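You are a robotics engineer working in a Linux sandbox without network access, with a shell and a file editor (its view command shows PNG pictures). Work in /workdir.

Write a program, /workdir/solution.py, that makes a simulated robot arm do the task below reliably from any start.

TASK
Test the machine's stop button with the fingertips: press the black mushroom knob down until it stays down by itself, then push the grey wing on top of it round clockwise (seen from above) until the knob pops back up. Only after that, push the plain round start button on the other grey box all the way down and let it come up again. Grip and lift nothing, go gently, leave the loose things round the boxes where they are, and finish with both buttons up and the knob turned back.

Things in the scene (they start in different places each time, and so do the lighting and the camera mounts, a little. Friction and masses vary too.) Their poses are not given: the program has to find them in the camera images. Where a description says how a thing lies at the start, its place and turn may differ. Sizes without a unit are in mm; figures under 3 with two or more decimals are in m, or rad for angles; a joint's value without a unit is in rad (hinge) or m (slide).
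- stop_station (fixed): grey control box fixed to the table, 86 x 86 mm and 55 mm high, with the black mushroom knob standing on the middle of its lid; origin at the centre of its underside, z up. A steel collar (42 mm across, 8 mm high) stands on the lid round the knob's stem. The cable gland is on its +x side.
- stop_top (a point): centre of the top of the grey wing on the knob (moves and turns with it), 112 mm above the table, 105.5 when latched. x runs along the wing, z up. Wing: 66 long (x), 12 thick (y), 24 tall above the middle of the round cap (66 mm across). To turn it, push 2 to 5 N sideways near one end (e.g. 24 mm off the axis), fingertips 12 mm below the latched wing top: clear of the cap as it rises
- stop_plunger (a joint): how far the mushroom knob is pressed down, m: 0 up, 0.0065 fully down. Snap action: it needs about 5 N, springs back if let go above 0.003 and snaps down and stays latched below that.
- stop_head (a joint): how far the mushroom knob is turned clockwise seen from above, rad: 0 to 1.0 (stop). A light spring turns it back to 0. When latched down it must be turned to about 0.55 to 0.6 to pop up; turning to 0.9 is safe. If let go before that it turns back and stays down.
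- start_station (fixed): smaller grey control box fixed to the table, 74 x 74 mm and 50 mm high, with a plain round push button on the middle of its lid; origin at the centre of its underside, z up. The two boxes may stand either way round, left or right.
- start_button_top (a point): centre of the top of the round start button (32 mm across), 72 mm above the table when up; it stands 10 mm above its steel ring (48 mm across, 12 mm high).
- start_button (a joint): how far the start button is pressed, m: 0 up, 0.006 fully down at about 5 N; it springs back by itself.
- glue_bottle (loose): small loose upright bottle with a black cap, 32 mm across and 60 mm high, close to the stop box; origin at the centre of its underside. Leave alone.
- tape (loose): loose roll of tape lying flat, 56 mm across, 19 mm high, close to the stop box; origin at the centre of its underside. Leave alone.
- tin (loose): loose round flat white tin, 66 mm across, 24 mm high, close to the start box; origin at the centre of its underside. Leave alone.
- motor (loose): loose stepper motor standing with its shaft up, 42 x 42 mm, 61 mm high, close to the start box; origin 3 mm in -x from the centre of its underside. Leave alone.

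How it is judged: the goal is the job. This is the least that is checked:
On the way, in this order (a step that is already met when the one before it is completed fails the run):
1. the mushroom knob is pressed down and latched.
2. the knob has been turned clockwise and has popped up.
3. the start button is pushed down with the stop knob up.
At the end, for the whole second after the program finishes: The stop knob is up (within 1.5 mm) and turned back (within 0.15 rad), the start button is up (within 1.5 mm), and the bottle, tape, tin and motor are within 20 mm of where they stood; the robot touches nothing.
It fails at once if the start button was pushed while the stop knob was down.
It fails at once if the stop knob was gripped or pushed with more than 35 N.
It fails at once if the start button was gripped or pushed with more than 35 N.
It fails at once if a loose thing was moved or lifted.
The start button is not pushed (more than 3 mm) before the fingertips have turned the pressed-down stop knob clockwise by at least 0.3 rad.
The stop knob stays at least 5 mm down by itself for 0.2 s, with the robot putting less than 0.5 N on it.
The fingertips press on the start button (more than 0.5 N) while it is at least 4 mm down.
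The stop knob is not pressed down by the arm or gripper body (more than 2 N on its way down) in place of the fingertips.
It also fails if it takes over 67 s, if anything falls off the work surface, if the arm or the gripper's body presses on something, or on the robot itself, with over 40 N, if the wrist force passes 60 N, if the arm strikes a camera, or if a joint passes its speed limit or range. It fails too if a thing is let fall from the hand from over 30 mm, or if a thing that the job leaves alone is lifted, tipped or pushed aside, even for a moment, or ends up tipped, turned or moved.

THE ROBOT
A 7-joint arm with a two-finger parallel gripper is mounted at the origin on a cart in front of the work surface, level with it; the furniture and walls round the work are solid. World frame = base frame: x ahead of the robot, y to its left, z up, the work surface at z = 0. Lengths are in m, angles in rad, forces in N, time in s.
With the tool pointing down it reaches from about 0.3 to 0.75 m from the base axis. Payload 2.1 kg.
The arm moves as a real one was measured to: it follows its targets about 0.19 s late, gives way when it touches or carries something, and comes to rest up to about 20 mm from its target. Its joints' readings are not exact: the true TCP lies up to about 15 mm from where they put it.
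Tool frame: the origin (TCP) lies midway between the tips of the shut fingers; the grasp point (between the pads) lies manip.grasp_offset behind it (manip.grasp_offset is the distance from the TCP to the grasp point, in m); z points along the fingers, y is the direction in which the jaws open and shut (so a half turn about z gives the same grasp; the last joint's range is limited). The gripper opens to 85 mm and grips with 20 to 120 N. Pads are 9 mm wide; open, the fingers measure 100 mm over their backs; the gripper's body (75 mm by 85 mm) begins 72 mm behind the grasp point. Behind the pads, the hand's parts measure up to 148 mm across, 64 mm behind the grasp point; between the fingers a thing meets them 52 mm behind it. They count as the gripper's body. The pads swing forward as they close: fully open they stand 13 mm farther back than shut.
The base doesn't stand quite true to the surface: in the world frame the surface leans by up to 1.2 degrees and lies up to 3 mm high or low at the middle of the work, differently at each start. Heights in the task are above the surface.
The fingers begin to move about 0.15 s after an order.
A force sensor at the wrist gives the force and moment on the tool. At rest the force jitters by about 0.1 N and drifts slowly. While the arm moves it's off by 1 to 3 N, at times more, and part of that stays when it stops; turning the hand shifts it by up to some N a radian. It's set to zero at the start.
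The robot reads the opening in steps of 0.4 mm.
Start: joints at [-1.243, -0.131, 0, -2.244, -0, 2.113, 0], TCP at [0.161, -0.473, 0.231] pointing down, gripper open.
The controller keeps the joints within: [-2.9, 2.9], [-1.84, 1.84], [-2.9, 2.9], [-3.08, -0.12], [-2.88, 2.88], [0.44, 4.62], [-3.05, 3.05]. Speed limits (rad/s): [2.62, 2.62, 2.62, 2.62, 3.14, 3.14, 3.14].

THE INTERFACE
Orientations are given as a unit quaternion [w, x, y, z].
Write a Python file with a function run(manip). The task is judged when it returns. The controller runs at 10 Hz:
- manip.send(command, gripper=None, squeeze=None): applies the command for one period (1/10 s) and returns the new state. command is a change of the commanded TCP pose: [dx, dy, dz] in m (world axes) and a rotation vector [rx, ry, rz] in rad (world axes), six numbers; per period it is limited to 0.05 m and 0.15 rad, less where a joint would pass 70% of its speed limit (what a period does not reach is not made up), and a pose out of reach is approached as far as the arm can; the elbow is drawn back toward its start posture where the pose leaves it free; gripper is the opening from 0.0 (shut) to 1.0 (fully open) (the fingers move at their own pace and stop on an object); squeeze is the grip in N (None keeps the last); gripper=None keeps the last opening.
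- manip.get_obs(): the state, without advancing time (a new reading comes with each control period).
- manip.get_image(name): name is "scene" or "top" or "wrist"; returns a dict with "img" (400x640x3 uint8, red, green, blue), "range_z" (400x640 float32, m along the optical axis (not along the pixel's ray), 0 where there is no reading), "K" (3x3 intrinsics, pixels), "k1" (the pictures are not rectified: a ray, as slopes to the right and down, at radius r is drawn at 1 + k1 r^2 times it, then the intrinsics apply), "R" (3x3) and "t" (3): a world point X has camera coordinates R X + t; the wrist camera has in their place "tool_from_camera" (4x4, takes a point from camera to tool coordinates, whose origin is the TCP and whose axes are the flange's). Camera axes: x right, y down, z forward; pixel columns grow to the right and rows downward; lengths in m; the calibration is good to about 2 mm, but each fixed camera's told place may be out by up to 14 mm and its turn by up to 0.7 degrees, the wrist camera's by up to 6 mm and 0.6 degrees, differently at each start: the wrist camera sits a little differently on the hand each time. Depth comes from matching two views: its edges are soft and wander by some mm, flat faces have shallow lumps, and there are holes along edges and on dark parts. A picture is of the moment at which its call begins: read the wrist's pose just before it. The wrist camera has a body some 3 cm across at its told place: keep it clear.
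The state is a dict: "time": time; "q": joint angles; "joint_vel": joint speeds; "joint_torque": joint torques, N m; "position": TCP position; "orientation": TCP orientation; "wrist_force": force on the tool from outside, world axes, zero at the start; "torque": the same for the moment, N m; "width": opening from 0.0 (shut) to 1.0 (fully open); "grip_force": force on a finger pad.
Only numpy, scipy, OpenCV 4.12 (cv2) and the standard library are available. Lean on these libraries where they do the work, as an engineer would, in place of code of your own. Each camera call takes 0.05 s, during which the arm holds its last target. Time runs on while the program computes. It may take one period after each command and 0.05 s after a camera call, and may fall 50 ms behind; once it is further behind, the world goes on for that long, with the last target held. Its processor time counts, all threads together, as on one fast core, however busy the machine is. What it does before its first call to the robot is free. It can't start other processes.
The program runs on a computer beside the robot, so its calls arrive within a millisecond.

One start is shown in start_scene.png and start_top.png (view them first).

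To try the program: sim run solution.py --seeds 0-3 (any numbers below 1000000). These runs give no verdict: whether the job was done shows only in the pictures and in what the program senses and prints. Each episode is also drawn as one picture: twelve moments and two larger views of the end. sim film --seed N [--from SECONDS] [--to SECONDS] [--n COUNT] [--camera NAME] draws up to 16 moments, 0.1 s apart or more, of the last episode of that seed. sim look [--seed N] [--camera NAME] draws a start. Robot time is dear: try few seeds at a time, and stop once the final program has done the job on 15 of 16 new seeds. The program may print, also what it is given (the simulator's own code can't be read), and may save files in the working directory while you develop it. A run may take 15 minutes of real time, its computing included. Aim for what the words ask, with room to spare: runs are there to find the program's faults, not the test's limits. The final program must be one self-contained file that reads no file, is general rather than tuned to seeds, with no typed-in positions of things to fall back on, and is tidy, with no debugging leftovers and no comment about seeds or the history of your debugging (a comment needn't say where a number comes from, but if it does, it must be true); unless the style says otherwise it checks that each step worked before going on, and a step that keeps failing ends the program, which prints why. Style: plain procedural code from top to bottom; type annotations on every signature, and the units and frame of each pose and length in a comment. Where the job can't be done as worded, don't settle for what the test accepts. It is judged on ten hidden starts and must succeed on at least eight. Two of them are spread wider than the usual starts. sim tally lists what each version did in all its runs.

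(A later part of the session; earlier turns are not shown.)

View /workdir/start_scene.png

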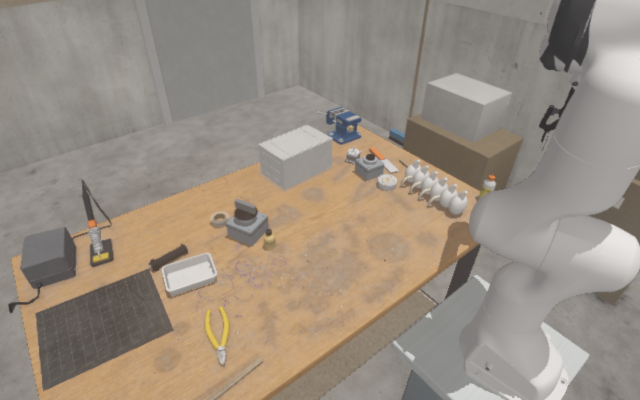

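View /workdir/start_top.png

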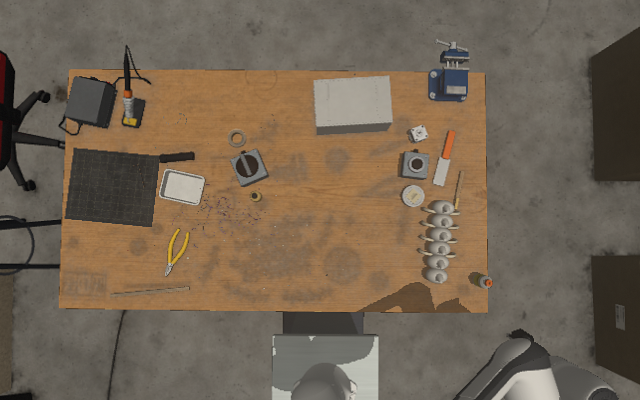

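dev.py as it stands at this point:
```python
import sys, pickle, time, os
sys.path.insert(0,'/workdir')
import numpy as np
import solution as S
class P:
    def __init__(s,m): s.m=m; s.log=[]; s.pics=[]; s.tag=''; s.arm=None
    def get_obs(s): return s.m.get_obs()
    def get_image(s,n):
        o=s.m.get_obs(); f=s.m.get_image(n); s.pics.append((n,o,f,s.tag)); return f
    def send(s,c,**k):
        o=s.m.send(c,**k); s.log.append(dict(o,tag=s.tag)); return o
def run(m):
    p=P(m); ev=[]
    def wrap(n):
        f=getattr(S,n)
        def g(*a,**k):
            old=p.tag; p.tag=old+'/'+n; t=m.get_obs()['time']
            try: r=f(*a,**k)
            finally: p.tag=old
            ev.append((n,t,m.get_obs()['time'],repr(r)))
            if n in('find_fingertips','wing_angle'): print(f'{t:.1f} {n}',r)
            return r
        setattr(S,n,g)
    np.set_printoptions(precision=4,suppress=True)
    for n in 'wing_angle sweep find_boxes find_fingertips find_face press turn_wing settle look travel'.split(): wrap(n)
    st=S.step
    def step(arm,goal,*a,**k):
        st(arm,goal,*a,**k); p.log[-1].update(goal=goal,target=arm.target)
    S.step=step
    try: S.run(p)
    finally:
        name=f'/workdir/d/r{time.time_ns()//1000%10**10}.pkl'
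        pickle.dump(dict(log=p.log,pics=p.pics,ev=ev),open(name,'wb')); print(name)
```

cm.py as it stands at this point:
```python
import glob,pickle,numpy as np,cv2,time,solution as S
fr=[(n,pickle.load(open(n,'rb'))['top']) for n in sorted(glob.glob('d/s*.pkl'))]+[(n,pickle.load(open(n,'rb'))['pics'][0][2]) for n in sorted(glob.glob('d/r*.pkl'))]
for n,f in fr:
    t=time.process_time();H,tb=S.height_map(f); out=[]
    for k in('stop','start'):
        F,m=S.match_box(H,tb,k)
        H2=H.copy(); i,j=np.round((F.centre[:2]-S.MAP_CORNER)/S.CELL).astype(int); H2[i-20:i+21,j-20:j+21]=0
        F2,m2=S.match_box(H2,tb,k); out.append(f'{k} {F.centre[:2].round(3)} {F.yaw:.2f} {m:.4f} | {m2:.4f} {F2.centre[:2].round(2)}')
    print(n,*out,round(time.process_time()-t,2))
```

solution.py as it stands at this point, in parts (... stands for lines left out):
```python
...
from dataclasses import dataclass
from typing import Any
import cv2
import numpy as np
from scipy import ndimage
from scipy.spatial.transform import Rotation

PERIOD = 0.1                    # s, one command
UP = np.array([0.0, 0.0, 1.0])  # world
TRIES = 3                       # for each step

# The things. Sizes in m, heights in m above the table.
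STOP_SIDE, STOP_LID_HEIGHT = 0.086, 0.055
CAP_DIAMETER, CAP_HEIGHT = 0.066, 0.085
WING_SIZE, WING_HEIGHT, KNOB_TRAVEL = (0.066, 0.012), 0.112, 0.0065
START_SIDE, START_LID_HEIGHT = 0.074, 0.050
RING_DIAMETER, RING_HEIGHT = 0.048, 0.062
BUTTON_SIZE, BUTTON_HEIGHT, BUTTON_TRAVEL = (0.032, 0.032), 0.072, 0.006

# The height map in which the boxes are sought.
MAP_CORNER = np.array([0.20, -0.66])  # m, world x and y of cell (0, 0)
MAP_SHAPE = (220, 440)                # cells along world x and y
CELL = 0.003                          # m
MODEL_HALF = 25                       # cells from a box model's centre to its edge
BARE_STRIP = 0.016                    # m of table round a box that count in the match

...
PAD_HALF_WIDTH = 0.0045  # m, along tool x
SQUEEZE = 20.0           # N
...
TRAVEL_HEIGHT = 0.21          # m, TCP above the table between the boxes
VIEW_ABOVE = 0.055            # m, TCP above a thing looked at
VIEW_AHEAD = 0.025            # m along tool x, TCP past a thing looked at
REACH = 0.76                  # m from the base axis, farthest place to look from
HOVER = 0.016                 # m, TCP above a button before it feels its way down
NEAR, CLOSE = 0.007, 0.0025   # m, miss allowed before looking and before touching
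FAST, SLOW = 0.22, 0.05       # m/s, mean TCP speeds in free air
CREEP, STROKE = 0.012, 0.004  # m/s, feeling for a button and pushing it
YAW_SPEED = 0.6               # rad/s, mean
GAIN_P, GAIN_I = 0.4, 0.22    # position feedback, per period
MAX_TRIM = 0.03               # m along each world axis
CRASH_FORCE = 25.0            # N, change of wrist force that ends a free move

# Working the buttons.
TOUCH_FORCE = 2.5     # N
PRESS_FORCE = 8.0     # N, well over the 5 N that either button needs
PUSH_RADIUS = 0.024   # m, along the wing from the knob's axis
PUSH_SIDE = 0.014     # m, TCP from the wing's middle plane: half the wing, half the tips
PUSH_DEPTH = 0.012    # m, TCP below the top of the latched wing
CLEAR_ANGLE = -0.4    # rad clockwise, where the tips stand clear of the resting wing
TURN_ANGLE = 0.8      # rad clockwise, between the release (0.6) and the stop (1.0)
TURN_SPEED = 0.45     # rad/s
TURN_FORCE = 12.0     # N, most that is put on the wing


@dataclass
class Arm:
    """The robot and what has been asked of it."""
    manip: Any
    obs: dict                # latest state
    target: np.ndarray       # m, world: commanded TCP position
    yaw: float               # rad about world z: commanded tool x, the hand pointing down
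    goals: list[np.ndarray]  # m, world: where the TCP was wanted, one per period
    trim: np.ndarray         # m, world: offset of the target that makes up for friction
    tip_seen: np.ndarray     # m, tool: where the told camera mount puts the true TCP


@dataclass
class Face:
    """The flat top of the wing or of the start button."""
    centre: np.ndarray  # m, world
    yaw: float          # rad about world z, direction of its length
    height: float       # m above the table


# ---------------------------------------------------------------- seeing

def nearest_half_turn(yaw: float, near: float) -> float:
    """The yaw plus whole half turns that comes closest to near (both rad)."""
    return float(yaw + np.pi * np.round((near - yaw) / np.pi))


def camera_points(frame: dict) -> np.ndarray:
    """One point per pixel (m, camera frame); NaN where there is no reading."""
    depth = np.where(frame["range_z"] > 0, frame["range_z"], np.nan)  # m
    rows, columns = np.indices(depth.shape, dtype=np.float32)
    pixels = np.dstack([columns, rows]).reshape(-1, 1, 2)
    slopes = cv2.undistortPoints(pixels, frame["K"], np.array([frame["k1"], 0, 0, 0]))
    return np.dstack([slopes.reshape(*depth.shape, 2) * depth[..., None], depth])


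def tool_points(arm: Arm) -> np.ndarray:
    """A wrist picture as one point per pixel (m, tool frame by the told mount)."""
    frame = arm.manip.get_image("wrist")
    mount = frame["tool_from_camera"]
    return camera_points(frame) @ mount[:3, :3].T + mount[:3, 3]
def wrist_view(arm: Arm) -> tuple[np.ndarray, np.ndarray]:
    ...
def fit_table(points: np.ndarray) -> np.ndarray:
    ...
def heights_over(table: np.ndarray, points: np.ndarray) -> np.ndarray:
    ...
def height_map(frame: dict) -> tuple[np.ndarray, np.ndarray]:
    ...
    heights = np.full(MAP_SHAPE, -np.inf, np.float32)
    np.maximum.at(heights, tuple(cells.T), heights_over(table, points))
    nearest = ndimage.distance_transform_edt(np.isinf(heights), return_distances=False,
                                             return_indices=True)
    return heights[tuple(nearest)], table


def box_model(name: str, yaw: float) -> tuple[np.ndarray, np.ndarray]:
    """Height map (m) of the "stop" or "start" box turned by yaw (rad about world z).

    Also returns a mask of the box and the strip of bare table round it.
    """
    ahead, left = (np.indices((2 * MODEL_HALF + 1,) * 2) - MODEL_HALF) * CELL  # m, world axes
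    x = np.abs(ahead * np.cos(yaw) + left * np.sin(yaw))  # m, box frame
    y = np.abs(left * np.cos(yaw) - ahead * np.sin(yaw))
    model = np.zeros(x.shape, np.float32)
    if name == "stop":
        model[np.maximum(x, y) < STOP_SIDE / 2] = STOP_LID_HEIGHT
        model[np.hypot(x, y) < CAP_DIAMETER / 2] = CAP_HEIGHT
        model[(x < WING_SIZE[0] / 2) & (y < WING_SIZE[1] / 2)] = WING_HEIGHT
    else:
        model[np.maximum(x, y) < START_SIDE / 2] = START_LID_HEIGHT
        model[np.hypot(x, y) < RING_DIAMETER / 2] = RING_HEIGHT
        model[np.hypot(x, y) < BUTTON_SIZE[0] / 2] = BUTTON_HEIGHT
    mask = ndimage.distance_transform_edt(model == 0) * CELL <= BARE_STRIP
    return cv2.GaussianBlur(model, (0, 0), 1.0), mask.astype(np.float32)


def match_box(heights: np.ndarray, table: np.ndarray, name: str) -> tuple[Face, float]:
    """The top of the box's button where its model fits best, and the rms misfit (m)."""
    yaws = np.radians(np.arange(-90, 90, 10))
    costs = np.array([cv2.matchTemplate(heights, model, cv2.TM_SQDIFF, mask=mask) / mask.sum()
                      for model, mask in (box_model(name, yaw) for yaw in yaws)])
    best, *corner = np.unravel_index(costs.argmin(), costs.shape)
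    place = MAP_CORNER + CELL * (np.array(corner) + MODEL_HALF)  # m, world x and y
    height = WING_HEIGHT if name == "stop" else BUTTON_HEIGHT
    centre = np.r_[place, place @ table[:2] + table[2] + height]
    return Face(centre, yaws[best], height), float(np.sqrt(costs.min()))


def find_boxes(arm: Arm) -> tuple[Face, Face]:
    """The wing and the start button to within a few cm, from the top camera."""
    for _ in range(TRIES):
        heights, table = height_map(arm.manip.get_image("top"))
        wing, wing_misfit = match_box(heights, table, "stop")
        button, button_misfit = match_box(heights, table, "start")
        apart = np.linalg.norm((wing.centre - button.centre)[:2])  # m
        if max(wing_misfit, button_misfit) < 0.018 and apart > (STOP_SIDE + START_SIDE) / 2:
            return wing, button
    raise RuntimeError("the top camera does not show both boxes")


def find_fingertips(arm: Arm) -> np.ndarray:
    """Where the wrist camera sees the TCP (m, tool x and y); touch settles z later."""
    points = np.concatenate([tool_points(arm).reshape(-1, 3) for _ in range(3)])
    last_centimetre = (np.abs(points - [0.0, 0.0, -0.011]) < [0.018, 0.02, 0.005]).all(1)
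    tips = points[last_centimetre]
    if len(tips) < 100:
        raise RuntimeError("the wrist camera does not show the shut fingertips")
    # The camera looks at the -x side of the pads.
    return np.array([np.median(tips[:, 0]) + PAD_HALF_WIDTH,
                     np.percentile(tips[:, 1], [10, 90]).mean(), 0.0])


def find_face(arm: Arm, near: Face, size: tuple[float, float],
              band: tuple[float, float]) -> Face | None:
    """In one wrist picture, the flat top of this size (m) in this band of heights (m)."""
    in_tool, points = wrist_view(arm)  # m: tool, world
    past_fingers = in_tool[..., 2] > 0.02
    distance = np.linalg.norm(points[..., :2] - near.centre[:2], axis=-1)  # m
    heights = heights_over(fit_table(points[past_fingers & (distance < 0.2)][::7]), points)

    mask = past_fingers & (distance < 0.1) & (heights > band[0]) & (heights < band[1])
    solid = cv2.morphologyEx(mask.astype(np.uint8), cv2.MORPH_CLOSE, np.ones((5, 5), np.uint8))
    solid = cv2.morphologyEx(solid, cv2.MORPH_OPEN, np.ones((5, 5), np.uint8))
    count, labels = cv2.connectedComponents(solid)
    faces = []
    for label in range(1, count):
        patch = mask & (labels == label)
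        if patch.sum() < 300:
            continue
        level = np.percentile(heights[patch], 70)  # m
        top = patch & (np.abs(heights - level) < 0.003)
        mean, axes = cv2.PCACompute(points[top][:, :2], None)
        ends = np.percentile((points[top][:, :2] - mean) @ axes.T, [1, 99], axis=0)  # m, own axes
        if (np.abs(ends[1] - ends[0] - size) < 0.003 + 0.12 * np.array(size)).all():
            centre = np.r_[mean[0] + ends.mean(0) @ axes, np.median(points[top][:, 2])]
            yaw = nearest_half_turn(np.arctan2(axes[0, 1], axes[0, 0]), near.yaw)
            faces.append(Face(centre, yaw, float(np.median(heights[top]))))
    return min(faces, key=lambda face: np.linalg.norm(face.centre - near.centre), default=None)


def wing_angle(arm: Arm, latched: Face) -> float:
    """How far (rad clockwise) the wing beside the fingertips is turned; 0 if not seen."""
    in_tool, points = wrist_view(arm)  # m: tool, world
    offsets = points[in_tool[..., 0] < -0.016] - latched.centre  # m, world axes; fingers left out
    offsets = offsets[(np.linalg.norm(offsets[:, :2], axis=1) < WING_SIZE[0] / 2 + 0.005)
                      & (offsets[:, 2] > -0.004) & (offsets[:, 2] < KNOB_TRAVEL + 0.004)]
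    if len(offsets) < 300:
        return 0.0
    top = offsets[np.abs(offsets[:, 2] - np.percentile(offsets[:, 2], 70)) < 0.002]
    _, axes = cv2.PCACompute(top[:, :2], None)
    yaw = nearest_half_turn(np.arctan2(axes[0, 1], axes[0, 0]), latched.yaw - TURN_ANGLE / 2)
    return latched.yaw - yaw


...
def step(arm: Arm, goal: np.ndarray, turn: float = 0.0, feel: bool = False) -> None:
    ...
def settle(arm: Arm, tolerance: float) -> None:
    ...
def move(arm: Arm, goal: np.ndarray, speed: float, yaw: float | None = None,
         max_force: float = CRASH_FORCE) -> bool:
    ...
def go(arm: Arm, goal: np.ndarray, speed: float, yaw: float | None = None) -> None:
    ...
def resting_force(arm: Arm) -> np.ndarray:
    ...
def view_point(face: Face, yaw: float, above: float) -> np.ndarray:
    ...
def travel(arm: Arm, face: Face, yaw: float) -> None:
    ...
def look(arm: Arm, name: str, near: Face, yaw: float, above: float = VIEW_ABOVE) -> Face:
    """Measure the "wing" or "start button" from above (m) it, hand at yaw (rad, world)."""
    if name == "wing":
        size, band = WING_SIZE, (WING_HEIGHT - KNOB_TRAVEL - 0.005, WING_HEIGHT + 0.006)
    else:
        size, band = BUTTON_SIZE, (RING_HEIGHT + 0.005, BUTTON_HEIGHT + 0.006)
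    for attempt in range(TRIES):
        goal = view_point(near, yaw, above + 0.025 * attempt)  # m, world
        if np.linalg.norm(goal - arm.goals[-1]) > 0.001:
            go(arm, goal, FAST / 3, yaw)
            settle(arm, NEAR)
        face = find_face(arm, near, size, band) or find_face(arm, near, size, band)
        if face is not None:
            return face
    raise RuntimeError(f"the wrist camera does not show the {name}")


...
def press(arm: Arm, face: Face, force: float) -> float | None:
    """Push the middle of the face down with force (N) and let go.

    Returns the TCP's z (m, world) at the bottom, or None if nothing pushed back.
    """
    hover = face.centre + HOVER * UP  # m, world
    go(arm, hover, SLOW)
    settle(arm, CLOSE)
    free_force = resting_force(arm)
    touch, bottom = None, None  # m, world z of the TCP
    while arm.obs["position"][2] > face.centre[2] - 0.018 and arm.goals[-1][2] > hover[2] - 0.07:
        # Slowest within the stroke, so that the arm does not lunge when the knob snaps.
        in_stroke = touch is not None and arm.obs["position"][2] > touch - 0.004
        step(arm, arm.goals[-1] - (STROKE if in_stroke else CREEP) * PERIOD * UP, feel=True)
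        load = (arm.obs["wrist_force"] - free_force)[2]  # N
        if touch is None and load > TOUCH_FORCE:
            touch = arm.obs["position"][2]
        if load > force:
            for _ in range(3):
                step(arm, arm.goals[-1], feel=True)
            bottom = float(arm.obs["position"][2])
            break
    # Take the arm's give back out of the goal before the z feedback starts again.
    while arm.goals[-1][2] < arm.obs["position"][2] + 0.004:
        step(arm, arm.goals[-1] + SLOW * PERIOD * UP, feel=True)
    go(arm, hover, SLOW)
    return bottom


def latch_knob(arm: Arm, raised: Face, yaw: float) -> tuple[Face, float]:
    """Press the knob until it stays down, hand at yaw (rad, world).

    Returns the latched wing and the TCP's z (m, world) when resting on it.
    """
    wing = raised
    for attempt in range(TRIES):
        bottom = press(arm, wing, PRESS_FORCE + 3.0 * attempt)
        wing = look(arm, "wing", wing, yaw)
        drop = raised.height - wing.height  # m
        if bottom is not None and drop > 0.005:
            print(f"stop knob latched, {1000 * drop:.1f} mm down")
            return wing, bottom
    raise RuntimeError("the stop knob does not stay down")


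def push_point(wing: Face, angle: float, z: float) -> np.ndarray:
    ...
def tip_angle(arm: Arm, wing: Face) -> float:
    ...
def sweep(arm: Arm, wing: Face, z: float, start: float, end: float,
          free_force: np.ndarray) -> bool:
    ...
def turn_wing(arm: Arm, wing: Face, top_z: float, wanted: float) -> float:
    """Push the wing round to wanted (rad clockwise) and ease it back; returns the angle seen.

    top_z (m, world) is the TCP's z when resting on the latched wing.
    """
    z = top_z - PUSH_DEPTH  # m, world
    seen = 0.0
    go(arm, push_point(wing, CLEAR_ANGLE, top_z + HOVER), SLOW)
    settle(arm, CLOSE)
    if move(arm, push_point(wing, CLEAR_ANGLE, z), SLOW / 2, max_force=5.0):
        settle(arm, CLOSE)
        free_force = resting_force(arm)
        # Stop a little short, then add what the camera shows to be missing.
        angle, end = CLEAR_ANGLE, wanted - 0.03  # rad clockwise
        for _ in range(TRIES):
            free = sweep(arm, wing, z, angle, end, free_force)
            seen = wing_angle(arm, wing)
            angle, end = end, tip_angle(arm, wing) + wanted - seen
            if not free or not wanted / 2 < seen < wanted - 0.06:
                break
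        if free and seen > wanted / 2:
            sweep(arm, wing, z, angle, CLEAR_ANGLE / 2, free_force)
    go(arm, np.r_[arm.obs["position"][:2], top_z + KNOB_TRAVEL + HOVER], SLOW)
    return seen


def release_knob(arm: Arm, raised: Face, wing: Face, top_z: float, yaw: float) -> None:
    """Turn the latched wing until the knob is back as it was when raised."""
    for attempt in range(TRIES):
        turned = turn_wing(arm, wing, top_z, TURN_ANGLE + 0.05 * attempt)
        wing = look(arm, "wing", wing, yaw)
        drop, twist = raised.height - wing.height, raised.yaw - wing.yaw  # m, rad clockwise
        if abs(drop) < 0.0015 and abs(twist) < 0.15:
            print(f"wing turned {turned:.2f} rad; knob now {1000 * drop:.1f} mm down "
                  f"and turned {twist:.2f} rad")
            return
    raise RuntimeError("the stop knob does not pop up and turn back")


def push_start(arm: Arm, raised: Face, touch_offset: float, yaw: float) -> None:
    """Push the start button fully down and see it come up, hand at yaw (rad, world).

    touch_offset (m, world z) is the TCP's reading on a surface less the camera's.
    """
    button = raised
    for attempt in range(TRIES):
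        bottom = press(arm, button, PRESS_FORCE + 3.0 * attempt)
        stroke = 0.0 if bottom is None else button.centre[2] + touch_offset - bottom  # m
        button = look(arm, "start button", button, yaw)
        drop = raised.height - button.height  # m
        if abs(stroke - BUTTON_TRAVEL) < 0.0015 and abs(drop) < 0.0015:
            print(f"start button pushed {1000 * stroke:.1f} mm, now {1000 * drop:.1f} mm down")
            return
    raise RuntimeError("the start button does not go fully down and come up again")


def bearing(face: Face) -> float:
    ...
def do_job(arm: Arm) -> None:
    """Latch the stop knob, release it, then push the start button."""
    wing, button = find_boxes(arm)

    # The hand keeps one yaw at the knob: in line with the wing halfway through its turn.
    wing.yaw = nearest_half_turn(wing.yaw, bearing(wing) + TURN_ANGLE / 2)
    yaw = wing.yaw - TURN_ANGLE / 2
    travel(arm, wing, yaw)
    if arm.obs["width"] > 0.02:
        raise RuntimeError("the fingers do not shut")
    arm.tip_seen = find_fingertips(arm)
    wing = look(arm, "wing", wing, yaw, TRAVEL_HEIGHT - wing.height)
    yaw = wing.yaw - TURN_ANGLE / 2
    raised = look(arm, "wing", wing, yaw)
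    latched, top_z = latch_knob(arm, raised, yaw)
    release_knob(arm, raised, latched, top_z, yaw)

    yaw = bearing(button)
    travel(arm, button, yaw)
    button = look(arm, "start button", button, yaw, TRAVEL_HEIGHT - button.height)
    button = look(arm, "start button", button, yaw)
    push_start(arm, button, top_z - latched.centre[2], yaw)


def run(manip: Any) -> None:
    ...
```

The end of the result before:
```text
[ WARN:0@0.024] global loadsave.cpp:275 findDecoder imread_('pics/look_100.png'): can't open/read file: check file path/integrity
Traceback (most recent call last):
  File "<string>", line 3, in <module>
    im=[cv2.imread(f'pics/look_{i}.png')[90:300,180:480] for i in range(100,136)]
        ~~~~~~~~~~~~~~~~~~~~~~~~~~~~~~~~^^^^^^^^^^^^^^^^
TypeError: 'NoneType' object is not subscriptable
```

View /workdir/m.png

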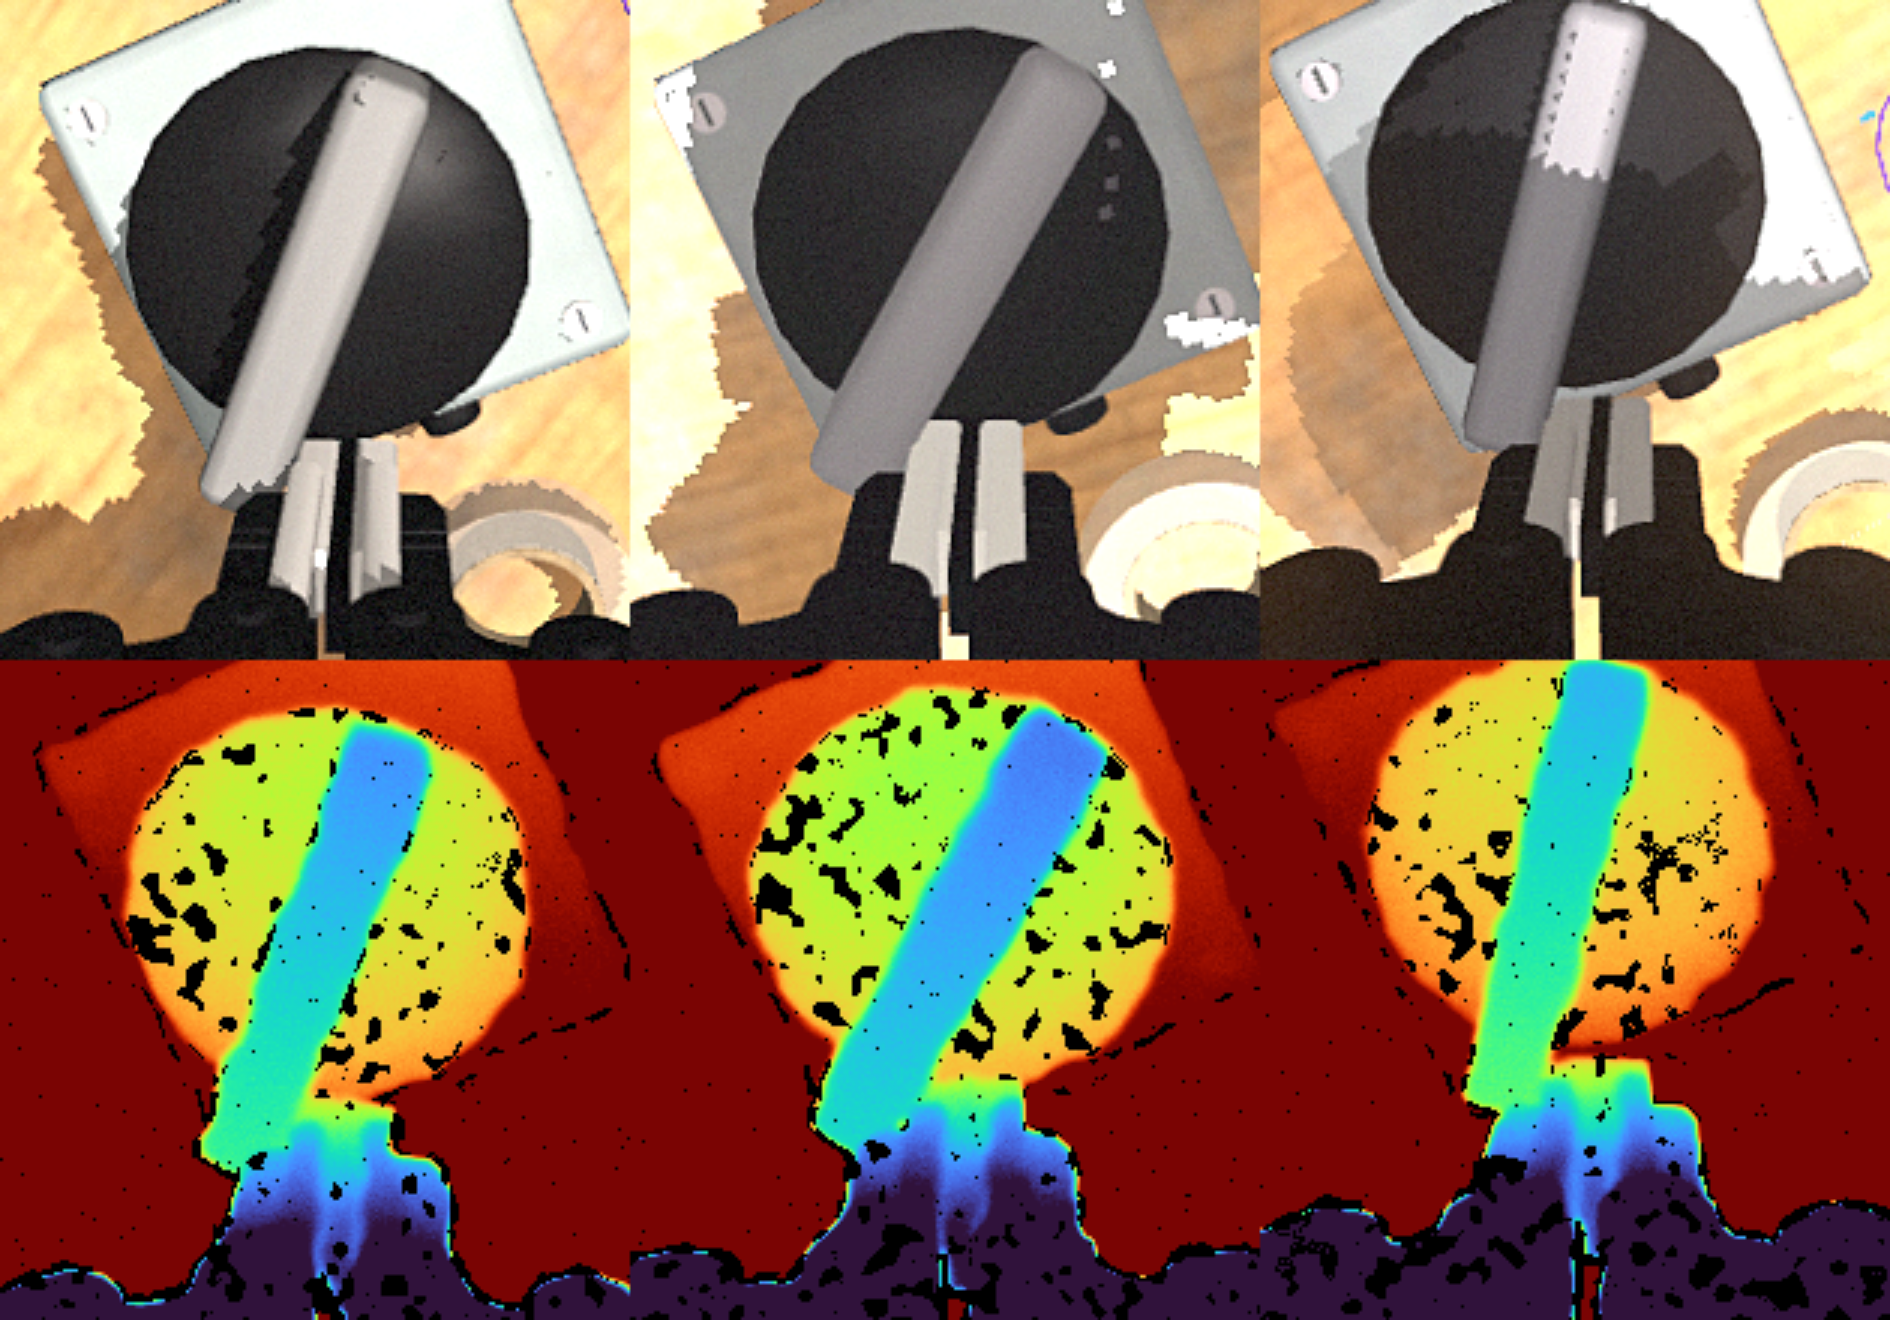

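```bash
cd /workdir; python3 -c "
import cv2,numpy as np,glob,os
fs=sorted(glob.glob('pics/look_*.png'),key=os.path.getmtime)[-36:]
im=[cv2.imread(f)[90:300,180:480] for f in fs]
cv2.imwrite('m.png',np.vstack([np.hstack(im[i:i+6]) for i in range(0,36,6)]))"
cat > a4.py <<'E'
import pickle,sys,glob,numpy as np,cv2
from numpy import array
src=open('solution.py').read().replace("        if (np.abs(ends[1]","        if np.linalg.norm(mean[0]-near.centre[:2])<.03: DBG.append((np.round((ends[1]-ends[0])*1000,1).tolist(),int(patch.sum())))\n        if (np.abs(ends[1]")
import types; S=types.ModuleType('S'); sys.modules['S']=S; S.DBG=[]; exec(src,S.__dict__); Face=S.Face
class M:
    def get_obs(s):return s.o
    def get_image(s,n):return s.f
for n in sorted(glob.glob('d/r*.pkl')):
    d=pickle.load(open(n,'rb')); tip=eval([e for e in d['ev'] if e[0]=='find_fingertips'][0][3])
    faces=[eval(e[3]) for e in d['ev'] if e[0]=='find_face']; w=[f for f in faces if f][0]; b=faces[-1]
    m=M(); arm=S.Arm(m,None,None,0,None,None,tip); out=[]
    for (nm,m.o,m.f,tag),fc in zip([p for p in d['pics'] if 'find_face' in p[3]],faces):
        S.DBG.clear()
        if np.linalg.norm(m.o['position'][:2]-w.centre[:2])<.08: S.find_face(arm,w,S.WING_SIZE,(.1005,.118))
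        else: S.find_face(arm,b,S.BUTTON_SIZE,(.067,.078))
        out.append(('' if fc else 'NONE')+str(S.DBG))
        if fc is None: cv2.imwrite('w.png',np.hstack([m.f['img'][...,::-1],cv2.applyColorMap(np.clip((m.f['range_z']-.2)*1275,0,255).astype(np.uint8),cv2.COLORMAP_TURBO)]))
    print(n[3:9],*out)
E
python3 a4.py; python3 cm.py | tail -13
```

View /workdir/m.png

View /workdir/w.png

```text
718627 [([59.9, 10.4], 1853)] [([60.9, 10.0], 2152)] [([60.6, 10.4], 1829)] [([60.4, 10.4], 2363)] [([28.6, 27.8], 1313)] [([28.6, 27.2], 2056)] [([28.7, 27.3], 2193)]
742291 [([59.3, 9.9], 1537)] [([60.8, 10.5], 2185)] [([60.8, 10.6], 1892)] [([60.2, 10.4], 2278)] [([27.2, 27.4], 898)] [([28.8, 27.0], 1977)] [([28.1, 27.1], 1929)]
742627 [([60.2, 10.2], 1610)] [([60.2, 10.6], 2276)] [([60.3, 10.8], 1948)] [([60.0, 10.5], 2419)] [([28.2, 26.1], 1000)] [([28.8, 27.1], 1756)] [([27.9, 27.3], 2013)]
743202 [([61.8, 10.4], 1728)] [([60.0, 10.9], 2312)] [([61.5, 10.4], 1971)] [([61.6, 10.5], 2495)] [([28.5, 26.3], 1209)] [([28.1, 27.6], 2091)] [([28.0, 28.4], 2143)]
776406 [([60.0, 10.8], 1798)] [([60.9, 10.3], 2256)] [([60.6, 10.8], 1951)] [([61.1, 10.8], 2517)] [([28.6, 27.2], 1308)] [([27.4, 27.6], 2108)] [([28.4, 27.8], 2164)]
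776617 [([61.8, 10.4], 1728)] [([60.0, 10.9], 2312)] [([61.5, 10.4], 1971)] [([60.9, 10.5], 2531)] [([28.7, 27.9], 1255)] [([29.0, 28.5], 2140)] [([28.5, 27.9], 2116)]
777171 [([59.6, 10.2], 1744)] [([60.9, 10.4], 2255)] [([60.2, 10.6], 1966)] [([61.5, 11.0], 2568)] [([27.9, 26.0], 1049)] [([28.2, 28.2], 1904)] [([28.4, 27.2], 2009)]
777629 [([58.9, 9.9], 1524)] [([59.8, 10.1], 2182)] [([60.2, 10.5], 1852)] [([60.1, 10.7], 2409)] [([28.4, 27.9], 1185)] [([27.8, 28.6], 1845)] [([27.3, 27.8], 1942)]
800622 [([59.6, 10.2], 1744)] [([60.9, 10.4], 2255)] [([60.2, 10.6], 1966)] [([61.2, 11.0], 2574)] NONE[([26.7, 24.6], 782)] [([28.1, 26.3], 1035)] [([29.3, 27.4], 1729)] [([28.0, 26.5], 1913)]
801272 [([58.9, 9.9], 1524)] [([59.8, 10.1], 2182)] [([60.2, 10.5], 1852)] [([60.2, 11.1], 2425)] [([29.0, 27.8], 1138)] [([27.8, 27.0], 1676)] [([28.9, 28.0], 1990)]
802258 [([61.0, 9.6], 1545)] [([61.0, 10.0], 2109)] [([60.1, 9.7], 1726)] [([60.9, 10.1], 2303)] [([28.8, 26.9], 1258)] [([29.6, 27.6], 2130)] [([28.9, 27.7], 2177)]
803057 [([59.9, 10.0], 1482)] [([59.6, 10.3], 2065)] [([59.8, 10.1], 1742)] [([59.0, 10.7], 2278)] [([28.7, 28.0], 1074)] [([27.3, 25.3], 1581)] [([26.6, 25.9], 1760)]
d/s3.pkl stop [ 0.584 -0.123] 0.87 0.0110 | 0.0213 [0.48 0.13] start [0.479 0.132] -1.40 0.0081 | 0.0193 [ 0.51 -0.33] 1.16
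d/r7186278151.pkl stop [ 0.584 -0.123] 0.87 0.0110 | 0.0213 [0.48 0.13] start [0.479 0.132] -1.40 0.0081 | 0.0193 [ 0.51 -0.33] 1.13
d/r7422916871.pkl stop [ 0.605 -0.237] 0.17 0.0094 | 0.0223 [0.45 0.17] start [0.449 0.168] -1.57 0.0077 | 0.0200 [ 0.52 -0.36] 1.11
d/r7426278684.pkl stop [0.614 0.168] -0.52 0.0117 | 0.0240 [ 0.49 -0.04] start [ 0.491 -0.036] -0.17 0.0074 | 0.0218 [ 0.53 -0.34] 1.14
d/r7432026076.pkl stop [0.587 0.18 ] 0.00 0.0087 | 0.0200 [ 0.65 -0.19] start [ 0.65  -0.192] -0.52 0.0089 | 0.0204 [ 0.5  -0.34] 1.18
d/r7764068841.pkl stop [ 0.593 -0.072] -0.52 0.0111 | 0.0234 [0.55 0.11] start [0.554 0.111] 0.87 0.0090 | 0.0188 [ 0.51 -0.35] 1.2
d/r7766171653.pkl stop [0.587 0.18 ] 0.00 0.0087 | 0.0200 [ 0.65 -0.19] start [ 0.65  -0.192] -0.52 0.0089 | 0.0204 [ 0.5  -0.34] 1.19
d/r7771714400.pkl stop [ 0.53  -0.171] -0.87 0.0121 | 0.0198 [0.48 0.24] start [0.479 0.234] -1.22 0.0102 | 0.0199 [ 0.36 -0.33] 1.22
d/r7776296839.pkl stop [0.566 0.087] -0.35 0.0119 | 0.0223 [ 0.68 -0.23] start [ 0.677 -0.228] 1.22 0.0086 | 0.0195 [ 0.35 -0.33] 1.17
d/r8006226753.pkl stop [ 0.53  -0.171] -0.87 0.0121 | 0.0198 [0.48 0.24] start [0.479 0.234] -1.22 0.0102 | 0.0199 [ 0.36 -0.33] 1.18
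d/r8012724295.pkl stop [0.566 0.087] -0.35 0.0119 | 0.0223 [ 0.68 -0.23] start [ 0.677 -0.228] 1.22 0.0086 | 0.0195 [ 0.35 -0.33] 1.21
d/r8022586878.pkl stop [ 0.545 -0.081] 0.35 0.0091 | 0.0207 [0.61 0.24] start [0.608 0.237] -1.22 0.0074 | 0.0195 [ 0.53 -0.34] 1.2
d/r8030577895.pkl stop [0.497 0.222] 0.35 0.0115 | 0.0251 [ 0.6  -0.24] start [ 0.596 -0.237] -0.52 0.0100 | 0.0189 [ 0.51 -0.35] 1.24
```

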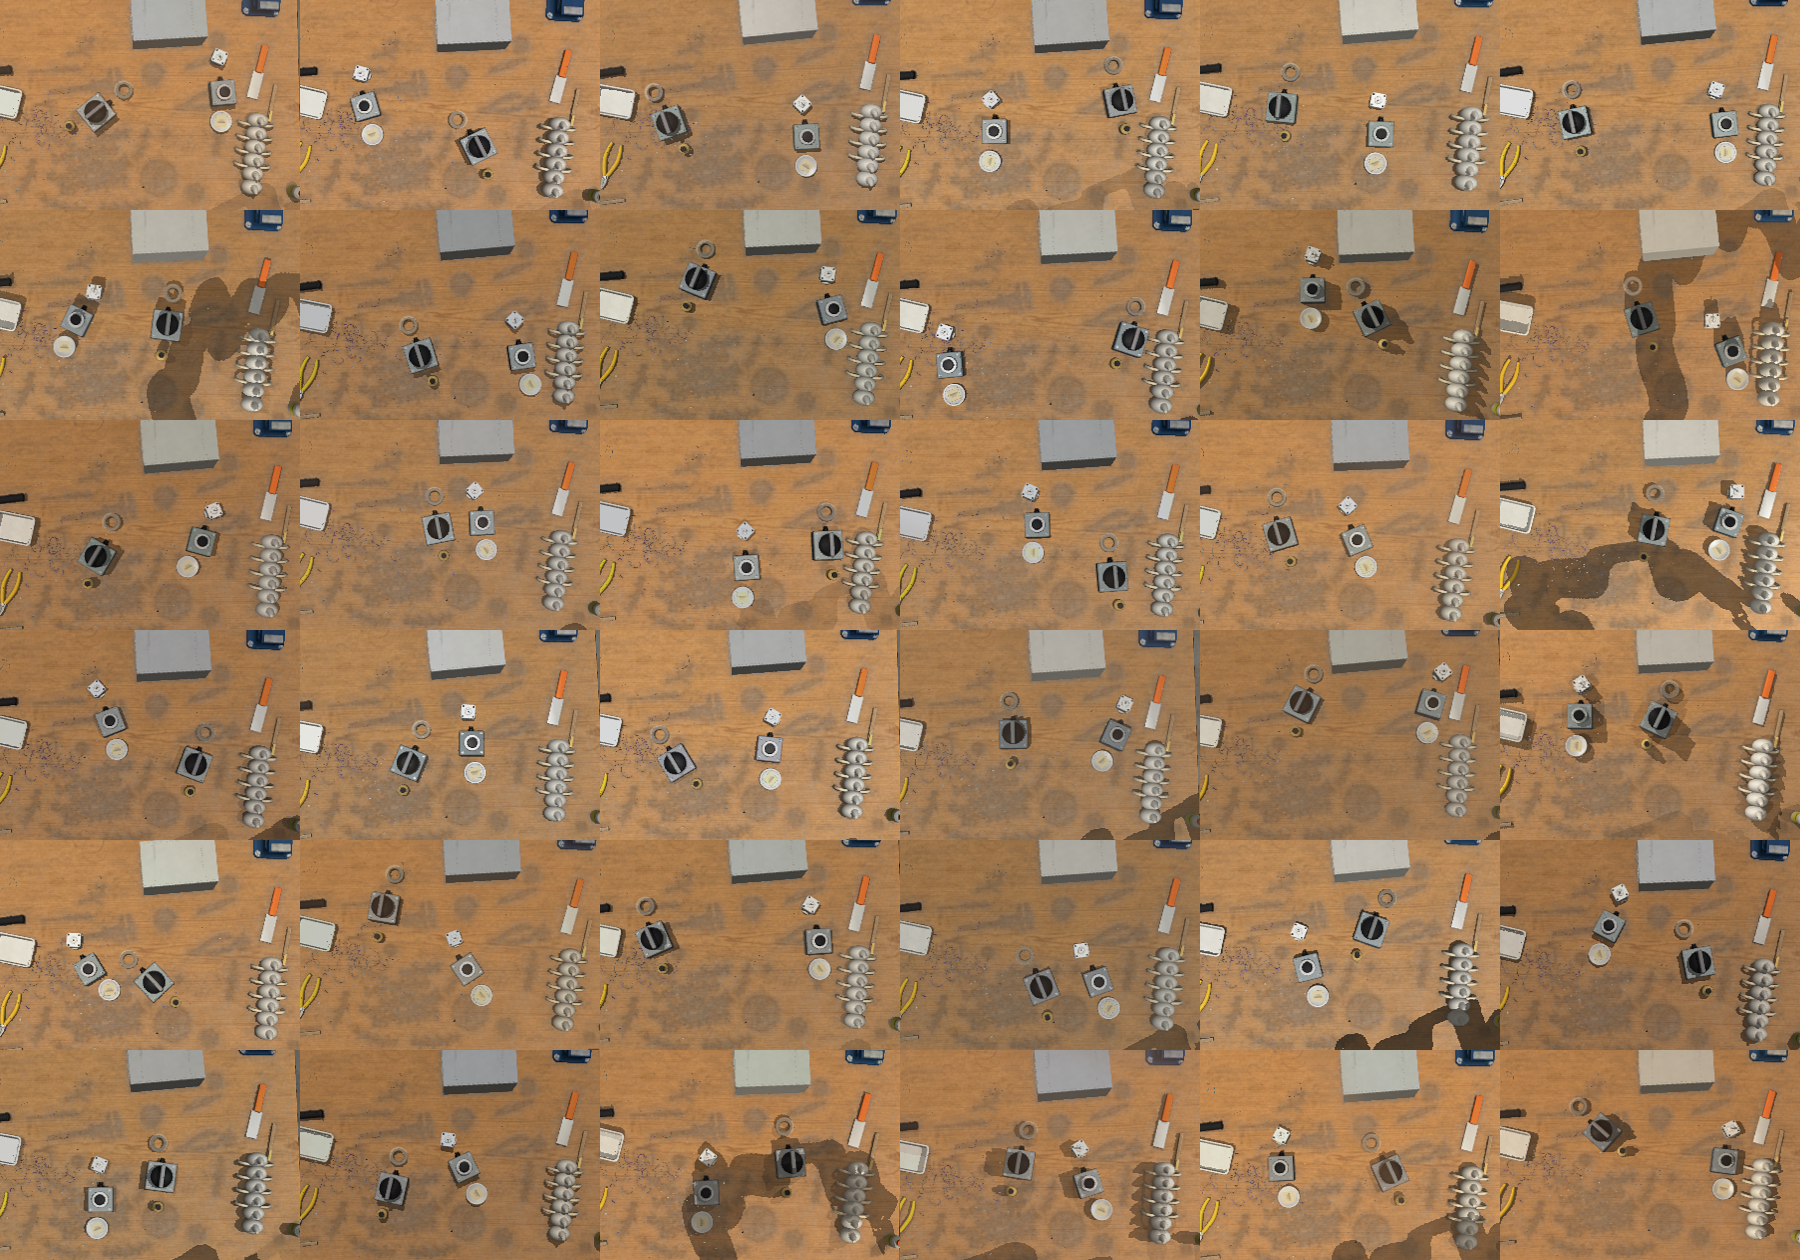

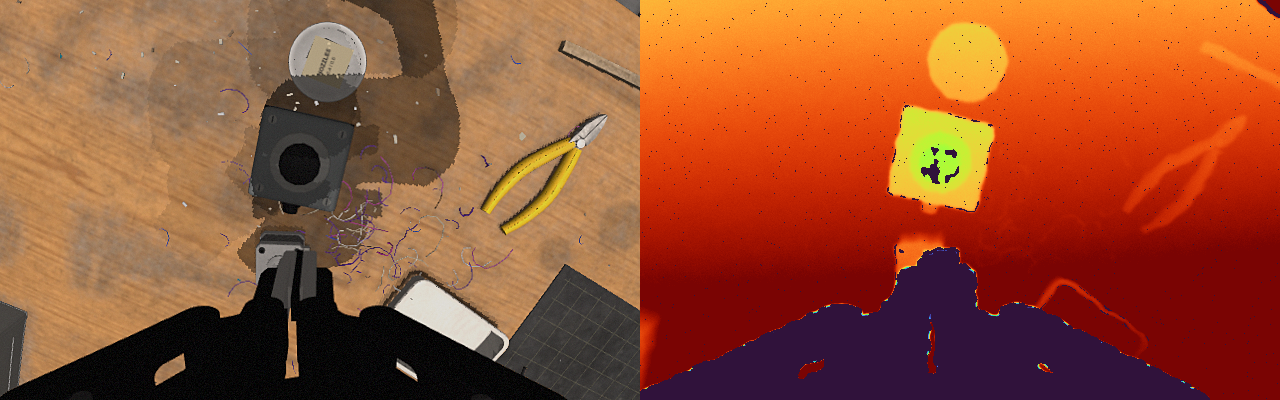

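```bash
cd /workdir; python3 - <<'E'
s=open('solution.py').read()
def rep(a,b):
    global s
    assert s.count(a)==1,a
    s=s.replace(a,b)
a=s.index('# The things.'); b=s.index('# The height map')
s=s[:a]+s[b:]
rep('''# ---------------------------------------------------------------- seeing
''','''@dataclass
class Station:
    """A control box: a square lid, a disc on it (cap or ring), and a top face on that."""
    name: str
    side: float                    # m
    lid_height: float              # m above the table
    disc_diameter: float           # m
    disc_height: float             # m above the table
    top_size: tuple[float, float]  # m, length and width
    top_height: float              # m above the table, when up
    lowest_top: float              # m above the table, under which the top is not sought
    stroke: float                  # m


STOP = Station("stop knob", side=0.086, lid_height=0.055, disc_diameter=0.066,
               disc_height=0.085, top_size=(0.066, 0.012), top_height=0.112,
               lowest_top=0.100, stroke=0.0065)
START = Station("start button", side=0.074, lid_height=0.050, disc_diameter=0.048,
                disc_height=0.062, top_size=(0.032, 0.032), top_height=0.072,
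                lowest_top=0.067, stroke=0.006)


# ---------------------------------------------------------------- seeing
''')
rep('def box_model(name: str,','def box_model(station: Station,')
rep('of the "stop" or "start" box turned','of the station turned')
a=s.index('    if name == "stop":\n        model'); b=s.index('    mask = ndimage.dist')
s=s[:a]+'''    model[np.maximum(x, y) < station.side / 2] = station.lid_height
    model[np.hypot(x, y) < station.disc_diameter / 2] = station.disc_height
    length, width = station.top_size
    model[(np.hypot(x, y) < length / 2) & (y < width / 2)] = station.top_height
'''+s[b:]
rep('table: np.ndarray, name: str)','table: np.ndarray, station: Station)')
rep("The top of the box's button where","The station's top face where")
rep('box_model(name, yaw)','box_model(station, yaw)')
rep('''    height = WING_HEIGHT if name == "stop" else BUTTON_HEIGHT
    centre = np.r_[place, place @ table[:2] + table[2] + height]
    return Face(centre, yaws[best], height), float''','''    centre = np.r_[place, place @ table[:2] + table[2] + station.top_height]
    return Face(centre, yaws[best], station.top_height), float''')
rep('table, "stop")','table, STOP)');rep('table, "start")','table, START)')
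rep('< 0.018 and apart > (STOP_SIDE + START_SIDE) / 2','< 0.02 and apart > (STOP.side + START.side) / 2')
rep('''def find_face(arm: Arm, near: Face, size: tuple[float, float],
              band: tuple[float, float]) -> Face | None:
    """In one wrist picture, the flat top of this size (m) in this band of heights (m)."""
''','''def find_face(arm: Arm, station: Station, near: Face) -> Face | None:
    """The station's top face in one wrist picture, sought round where it is thought to be."""
''')
rep('''    mask = past_fingers & (distance < 0.1) & (heights > band[0]) & (heights < band[1])
''','''    mask = (past_fingers & (distance < 0.1) & (heights > station.lowest_top)
            & (heights < station.top_height + 0.006))
''')
rep('''        if (np.abs(ends[1] - ends[0] - size) < 0.003 + 0.12 * np.array(size)).all():
            centre = np.r_[mean[0] + ends.mean(0) @ axes, np.median(points[top][:, 2])]
''','''        centre = np.r_[mean[0] + ends.mean(0) @ axes, np.median(points[top][:, 2])]  # m, world
        # Soft edges and holes make a face look smaller than it is.
        shortfall = station.top_size - (ends[1] - ends[0])  # m
        inset = station.side / 2 - np.linalg.norm(points[..., :2] - centre[:2], axis=-1)  # m
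        lid = heights[past_fingers & (inset > 0.002) & (inset < 0.008)]
        on_lid = np.count_nonzero(np.abs(lid - station.lid_height) < 0.004) > lid.size / 2
        if on_lid and (shortfall > -0.004).all() and (shortfall < 0.012).all():
''')
rep('< WING_SIZE[0] / 2 + 0.005)','< STOP.top_size[0] / 2 + 0.005)')
s=s.replace('KNOB_TRAVEL + 0.004','STOP.stroke + 0.004').replace('top_z + KNOB_TRAVEL','top_z + STOP.stroke').replace('stroke - BUTTON_TRAVEL','stroke - START.stroke')
a=s.index('def look('); b=s.index('    for attempt in range(TRIES):\n        goal = view_point')
s=s[:a]+'''def look(arm: Arm, station: Station, near: Face, yaw: float, above: float = VIEW_ABOVE) -> Face:
    """Measure the station's top face from above (m) it, hand at yaw (rad, world)."""
'''+s[b:]
rep('find_face(arm, near, size, band) or find_face(arm, near, size, band)','find_face(arm, station, near) or find_face(arm, station, near)')
rep('does not show the {name}','does not show the {station.name}')
s=s.replace('look(arm, "wing",','look(arm, STOP,').replace('look(arm, "start button",','look(arm, START,')
s=s.replace('CREEP, STROKE = 0.012, 0.004  #','CREEP, INCH = 0.012, 0.004    #').replace('(STROKE if','(INCH if')
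open('solution.py','w').write(s)
E
sed -i "s/for k in('stop','start')/for k in(S.STOP,S.START)/; s/f'{k} /f'{k.name} /; s/fr=\[.*\]+\[/fr=[/; s#sorted(glob.glob('d/r\*.pkl'))#__import__('sys').argv[1:]#" cm.py
sim run dev.py --seeds 109,111,122,125 | tee o.txt; python3 an.py $(grep -o '/workdir/d/r.*pkl' o.txt); python3 cm.py $(grep -o '/workdir/d/r.*pkl' o.txt)
```

```text
seed 109: ran (39.22 s, 0.22 s of it while the program computed)
  peaks (forces smoothed over 0.04 s; joint_speed as a share of its limit): {'wrist_N': 9.18, 'joint_speed': 0.18}
  printed:
    2.8 find_fingertips [-0.0007 -0.0047  0.    ]
    stop knob latched, 6.7 mm down
    18.6 wing_angle 0.8282731518640202
    wing turned 0.83 rad; knob now 0.0 mm down and turned -0.00 rad
    start button pushed 6.3 mm, now 0.1 mm down
    done
    /workdir/d/r8471992249.pkl
seed 111: ran (39.18 s, 0.17 s of it while the program computed)
  peaks (forces smoothed over 0.04 s; joint_speed as a share of its limit): {'wrist_N': 9.04, 'joint_speed': 0.21}
  printed:
    4.1 find_fingertips [ 0.0021 -0.0009  0.    ]
    stop knob latched, 6.6 mm down
    20.2 wing_angle 0.9085845282674156
    wing turned 0.91 rad; knob now -0.0 mm down and turned -0.01 rad
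    start button pushed 6.3 mm, now 0.1 mm down
    done
    /workdir/d/r8472526491.pkl
seed 122: ran (41.7 s, 0.1 s of it while the program computed)
  peaks (forces smoothed over 0.04 s; joint_speed as a share of its limit): {'wrist_N': 9.21, 'joint_speed': 0.28}
  printed:
    4.7 find_fingertips [ 0.0018 -0.0002  0.    ]
    stop knob latched, 6.6 mm down
    20.8 wing_angle 0.8004638519212519
    wing turned 0.80 rad; knob now -0.0 mm down and turned -0.00 rad
    start button pushed 6.5 mm, now 0.0 mm down
    done
    /workdir/d/r8477866065.pkl
seed 125: ran (42.3 s, 0.15 s of it while the program computed)
  peaks (forces smoothed over 0.04 s; joint_speed as a share of its limit): {'wrist_N': 8.95, 'joint_speed': 0.42}
  printed:
    5.0 find_fingertips [ 0.0004 -0.0019  0.    ]
    stop knob latched, 6.6 mm down
    22.7 wing_angle 0.7032014836409013
    23.4 wing_angle 0.7924283965375187
    wing turned 0.79 rad; knob now 0.0 mm down and turned 0.01 rad
    start button pushed 6.2 mm, now -0.1 mm down
    done
    /workdir/d/r8475898252.pkl
seed 109 drawn, picture: /workdir/pics/film_21_109.png
seed 111 drawn, picture: /workdir/pics/film_21_111.png
seed 122 drawn, picture: /workdir/pics/film_21_122.png
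seed 125 drawn, picture: /workdir/pics/film_21_125.png
4 run
/workdir/d/r8471992249.pkl none: 0 q7 -0.0 0.32
  wing [ 527.  -240.5  118.8] -0.29 button [450.5 296.3  75. ] touch offset 0.1
  at hold: angle 0.83 risen 6.8 tcp in wing frame [ 25.5  15.9 -10.7]
  press 6.9s maxF 8.4 vmax 23 mm/s  xy err [0.4 0.2]
  turn 9.8s maxF 3.9 z err min -2.8 max 1.4
  press 8.3s maxF 8.9 vmax 8 mm/s  xy err [0.9 0.8]
  settle [0.5, 0.5, 0.8, 0.4, 0.4, 0.2, 0.4, 0.7, 0.5, 0.7, 0.3]
/workdir/d/r8472526491.pkl none: 0 q7 -0.0 0.22
  wing [580.3  34.3 114.3] 0.29 button [ 476.8 -227.6   82.8] touch offset -0.7
  at hold: angle 0.91 risen 6.6 tcp in wing frame [ 23.9  18.  -11.4]
  press 7.2s maxF 11.7 vmax 27 mm/s  xy err [0.4 0.1]
  turn 10.0s maxF 3.7 z err min -3.0 max 1.5
  press 7.3s maxF 8.9 vmax 7 mm/s  xy err [1.4 0.6]
  settle [0.8, 0.5, 0.8, 0.4, 0.5, 0.2, 0.4, 1.4, 0.3, 0.3, 0.3]
/workdir/d/r8477866065.pkl none: 0 q7 -0.0 1.14
  wing [664.3 120.  109.7] -0.49 button [ 652.8 -269.8   79.6] touch offset 2.4
  at hold: angle 0.80 risen 6.0 tcp in wing frame [25.1 15.4 -8.1]
  press 6.4s maxF 8.8 vmax 29 mm/s  xy err [0.9 0.2]
  turn 10.4s maxF 3.8 z err min -2.0 max 1.7
  press 9.1s maxF 9.3 vmax 7 mm/s  xy err [1.6 0.6]
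  settle [1.0, 0.6, 0.4, 0.4, 0.7, 0.6, 0.6, 0.8, 0.3, 2.0, 0.4]
/workdir/d/r8475898252.pkl none: 0 q7 -0.0 0.94
  wing [676.2 209.5 115. ] -0.15 button [495.  -42.9  76.9] touch offset -1.0
  at hold: angle 0.70 risen 4.2 tcp in wing frame [ 27.3  15.2 -11.8]
  at hold: angle 0.79 risen 6.2 tcp in wing frame [ 26.3  15.8 -10.8]
  press 8.2s maxF 9.2 vmax 26 mm/s  xy err [0.3 0.1]
  turn 10.8s maxF 4.4 z err min -2.0 max 2.4
  press 7.3s maxF 8.9 vmax 7 mm/s  xy err [1.  0.1]
  settle [0.9, 0.6, 0.8, 0.4, 0.6, 0.3, 0.6, 0.9, 0.4, 0.4, 0.3]
/workdir/d/r8471992249.pkl stop knob [ 0.521 -0.258] -0.35 0.0109 | 0.0208 [0.44 0.28] start button [0.437 0.279] -1.57 0.0090 | 0.0206 [ 0.52 -0.37] 1.16
/workdir/d/r8472526491.pkl stop knob [0.578 0.027] 0.35 0.0120 | 0.0216 [ 0.47 -0.23] start button [ 0.473 -0.231] -1.22 0.0084 | 0.0203 [ 0.52 -0.36] 1.1
/workdir/d/r8477866065.pkl stop knob [0.647 0.12 ] -0.52 0.0107 | 0.0194 [ 0.64 -0.27] start button [ 0.635 -0.27 ] 1.22 0.0107 | 0.0201 [ 0.5  -0.35] 1.16
/workdir/d/r8475898252.pkl stop knob [0.656 0.213] -0.17 0.0102 | 0.0229 [ 0.48 -0.04] start button [ 0.482 -0.039] -1.05 0.0076 | 0.0204 [ 0.51 -0.34] 1.14
```

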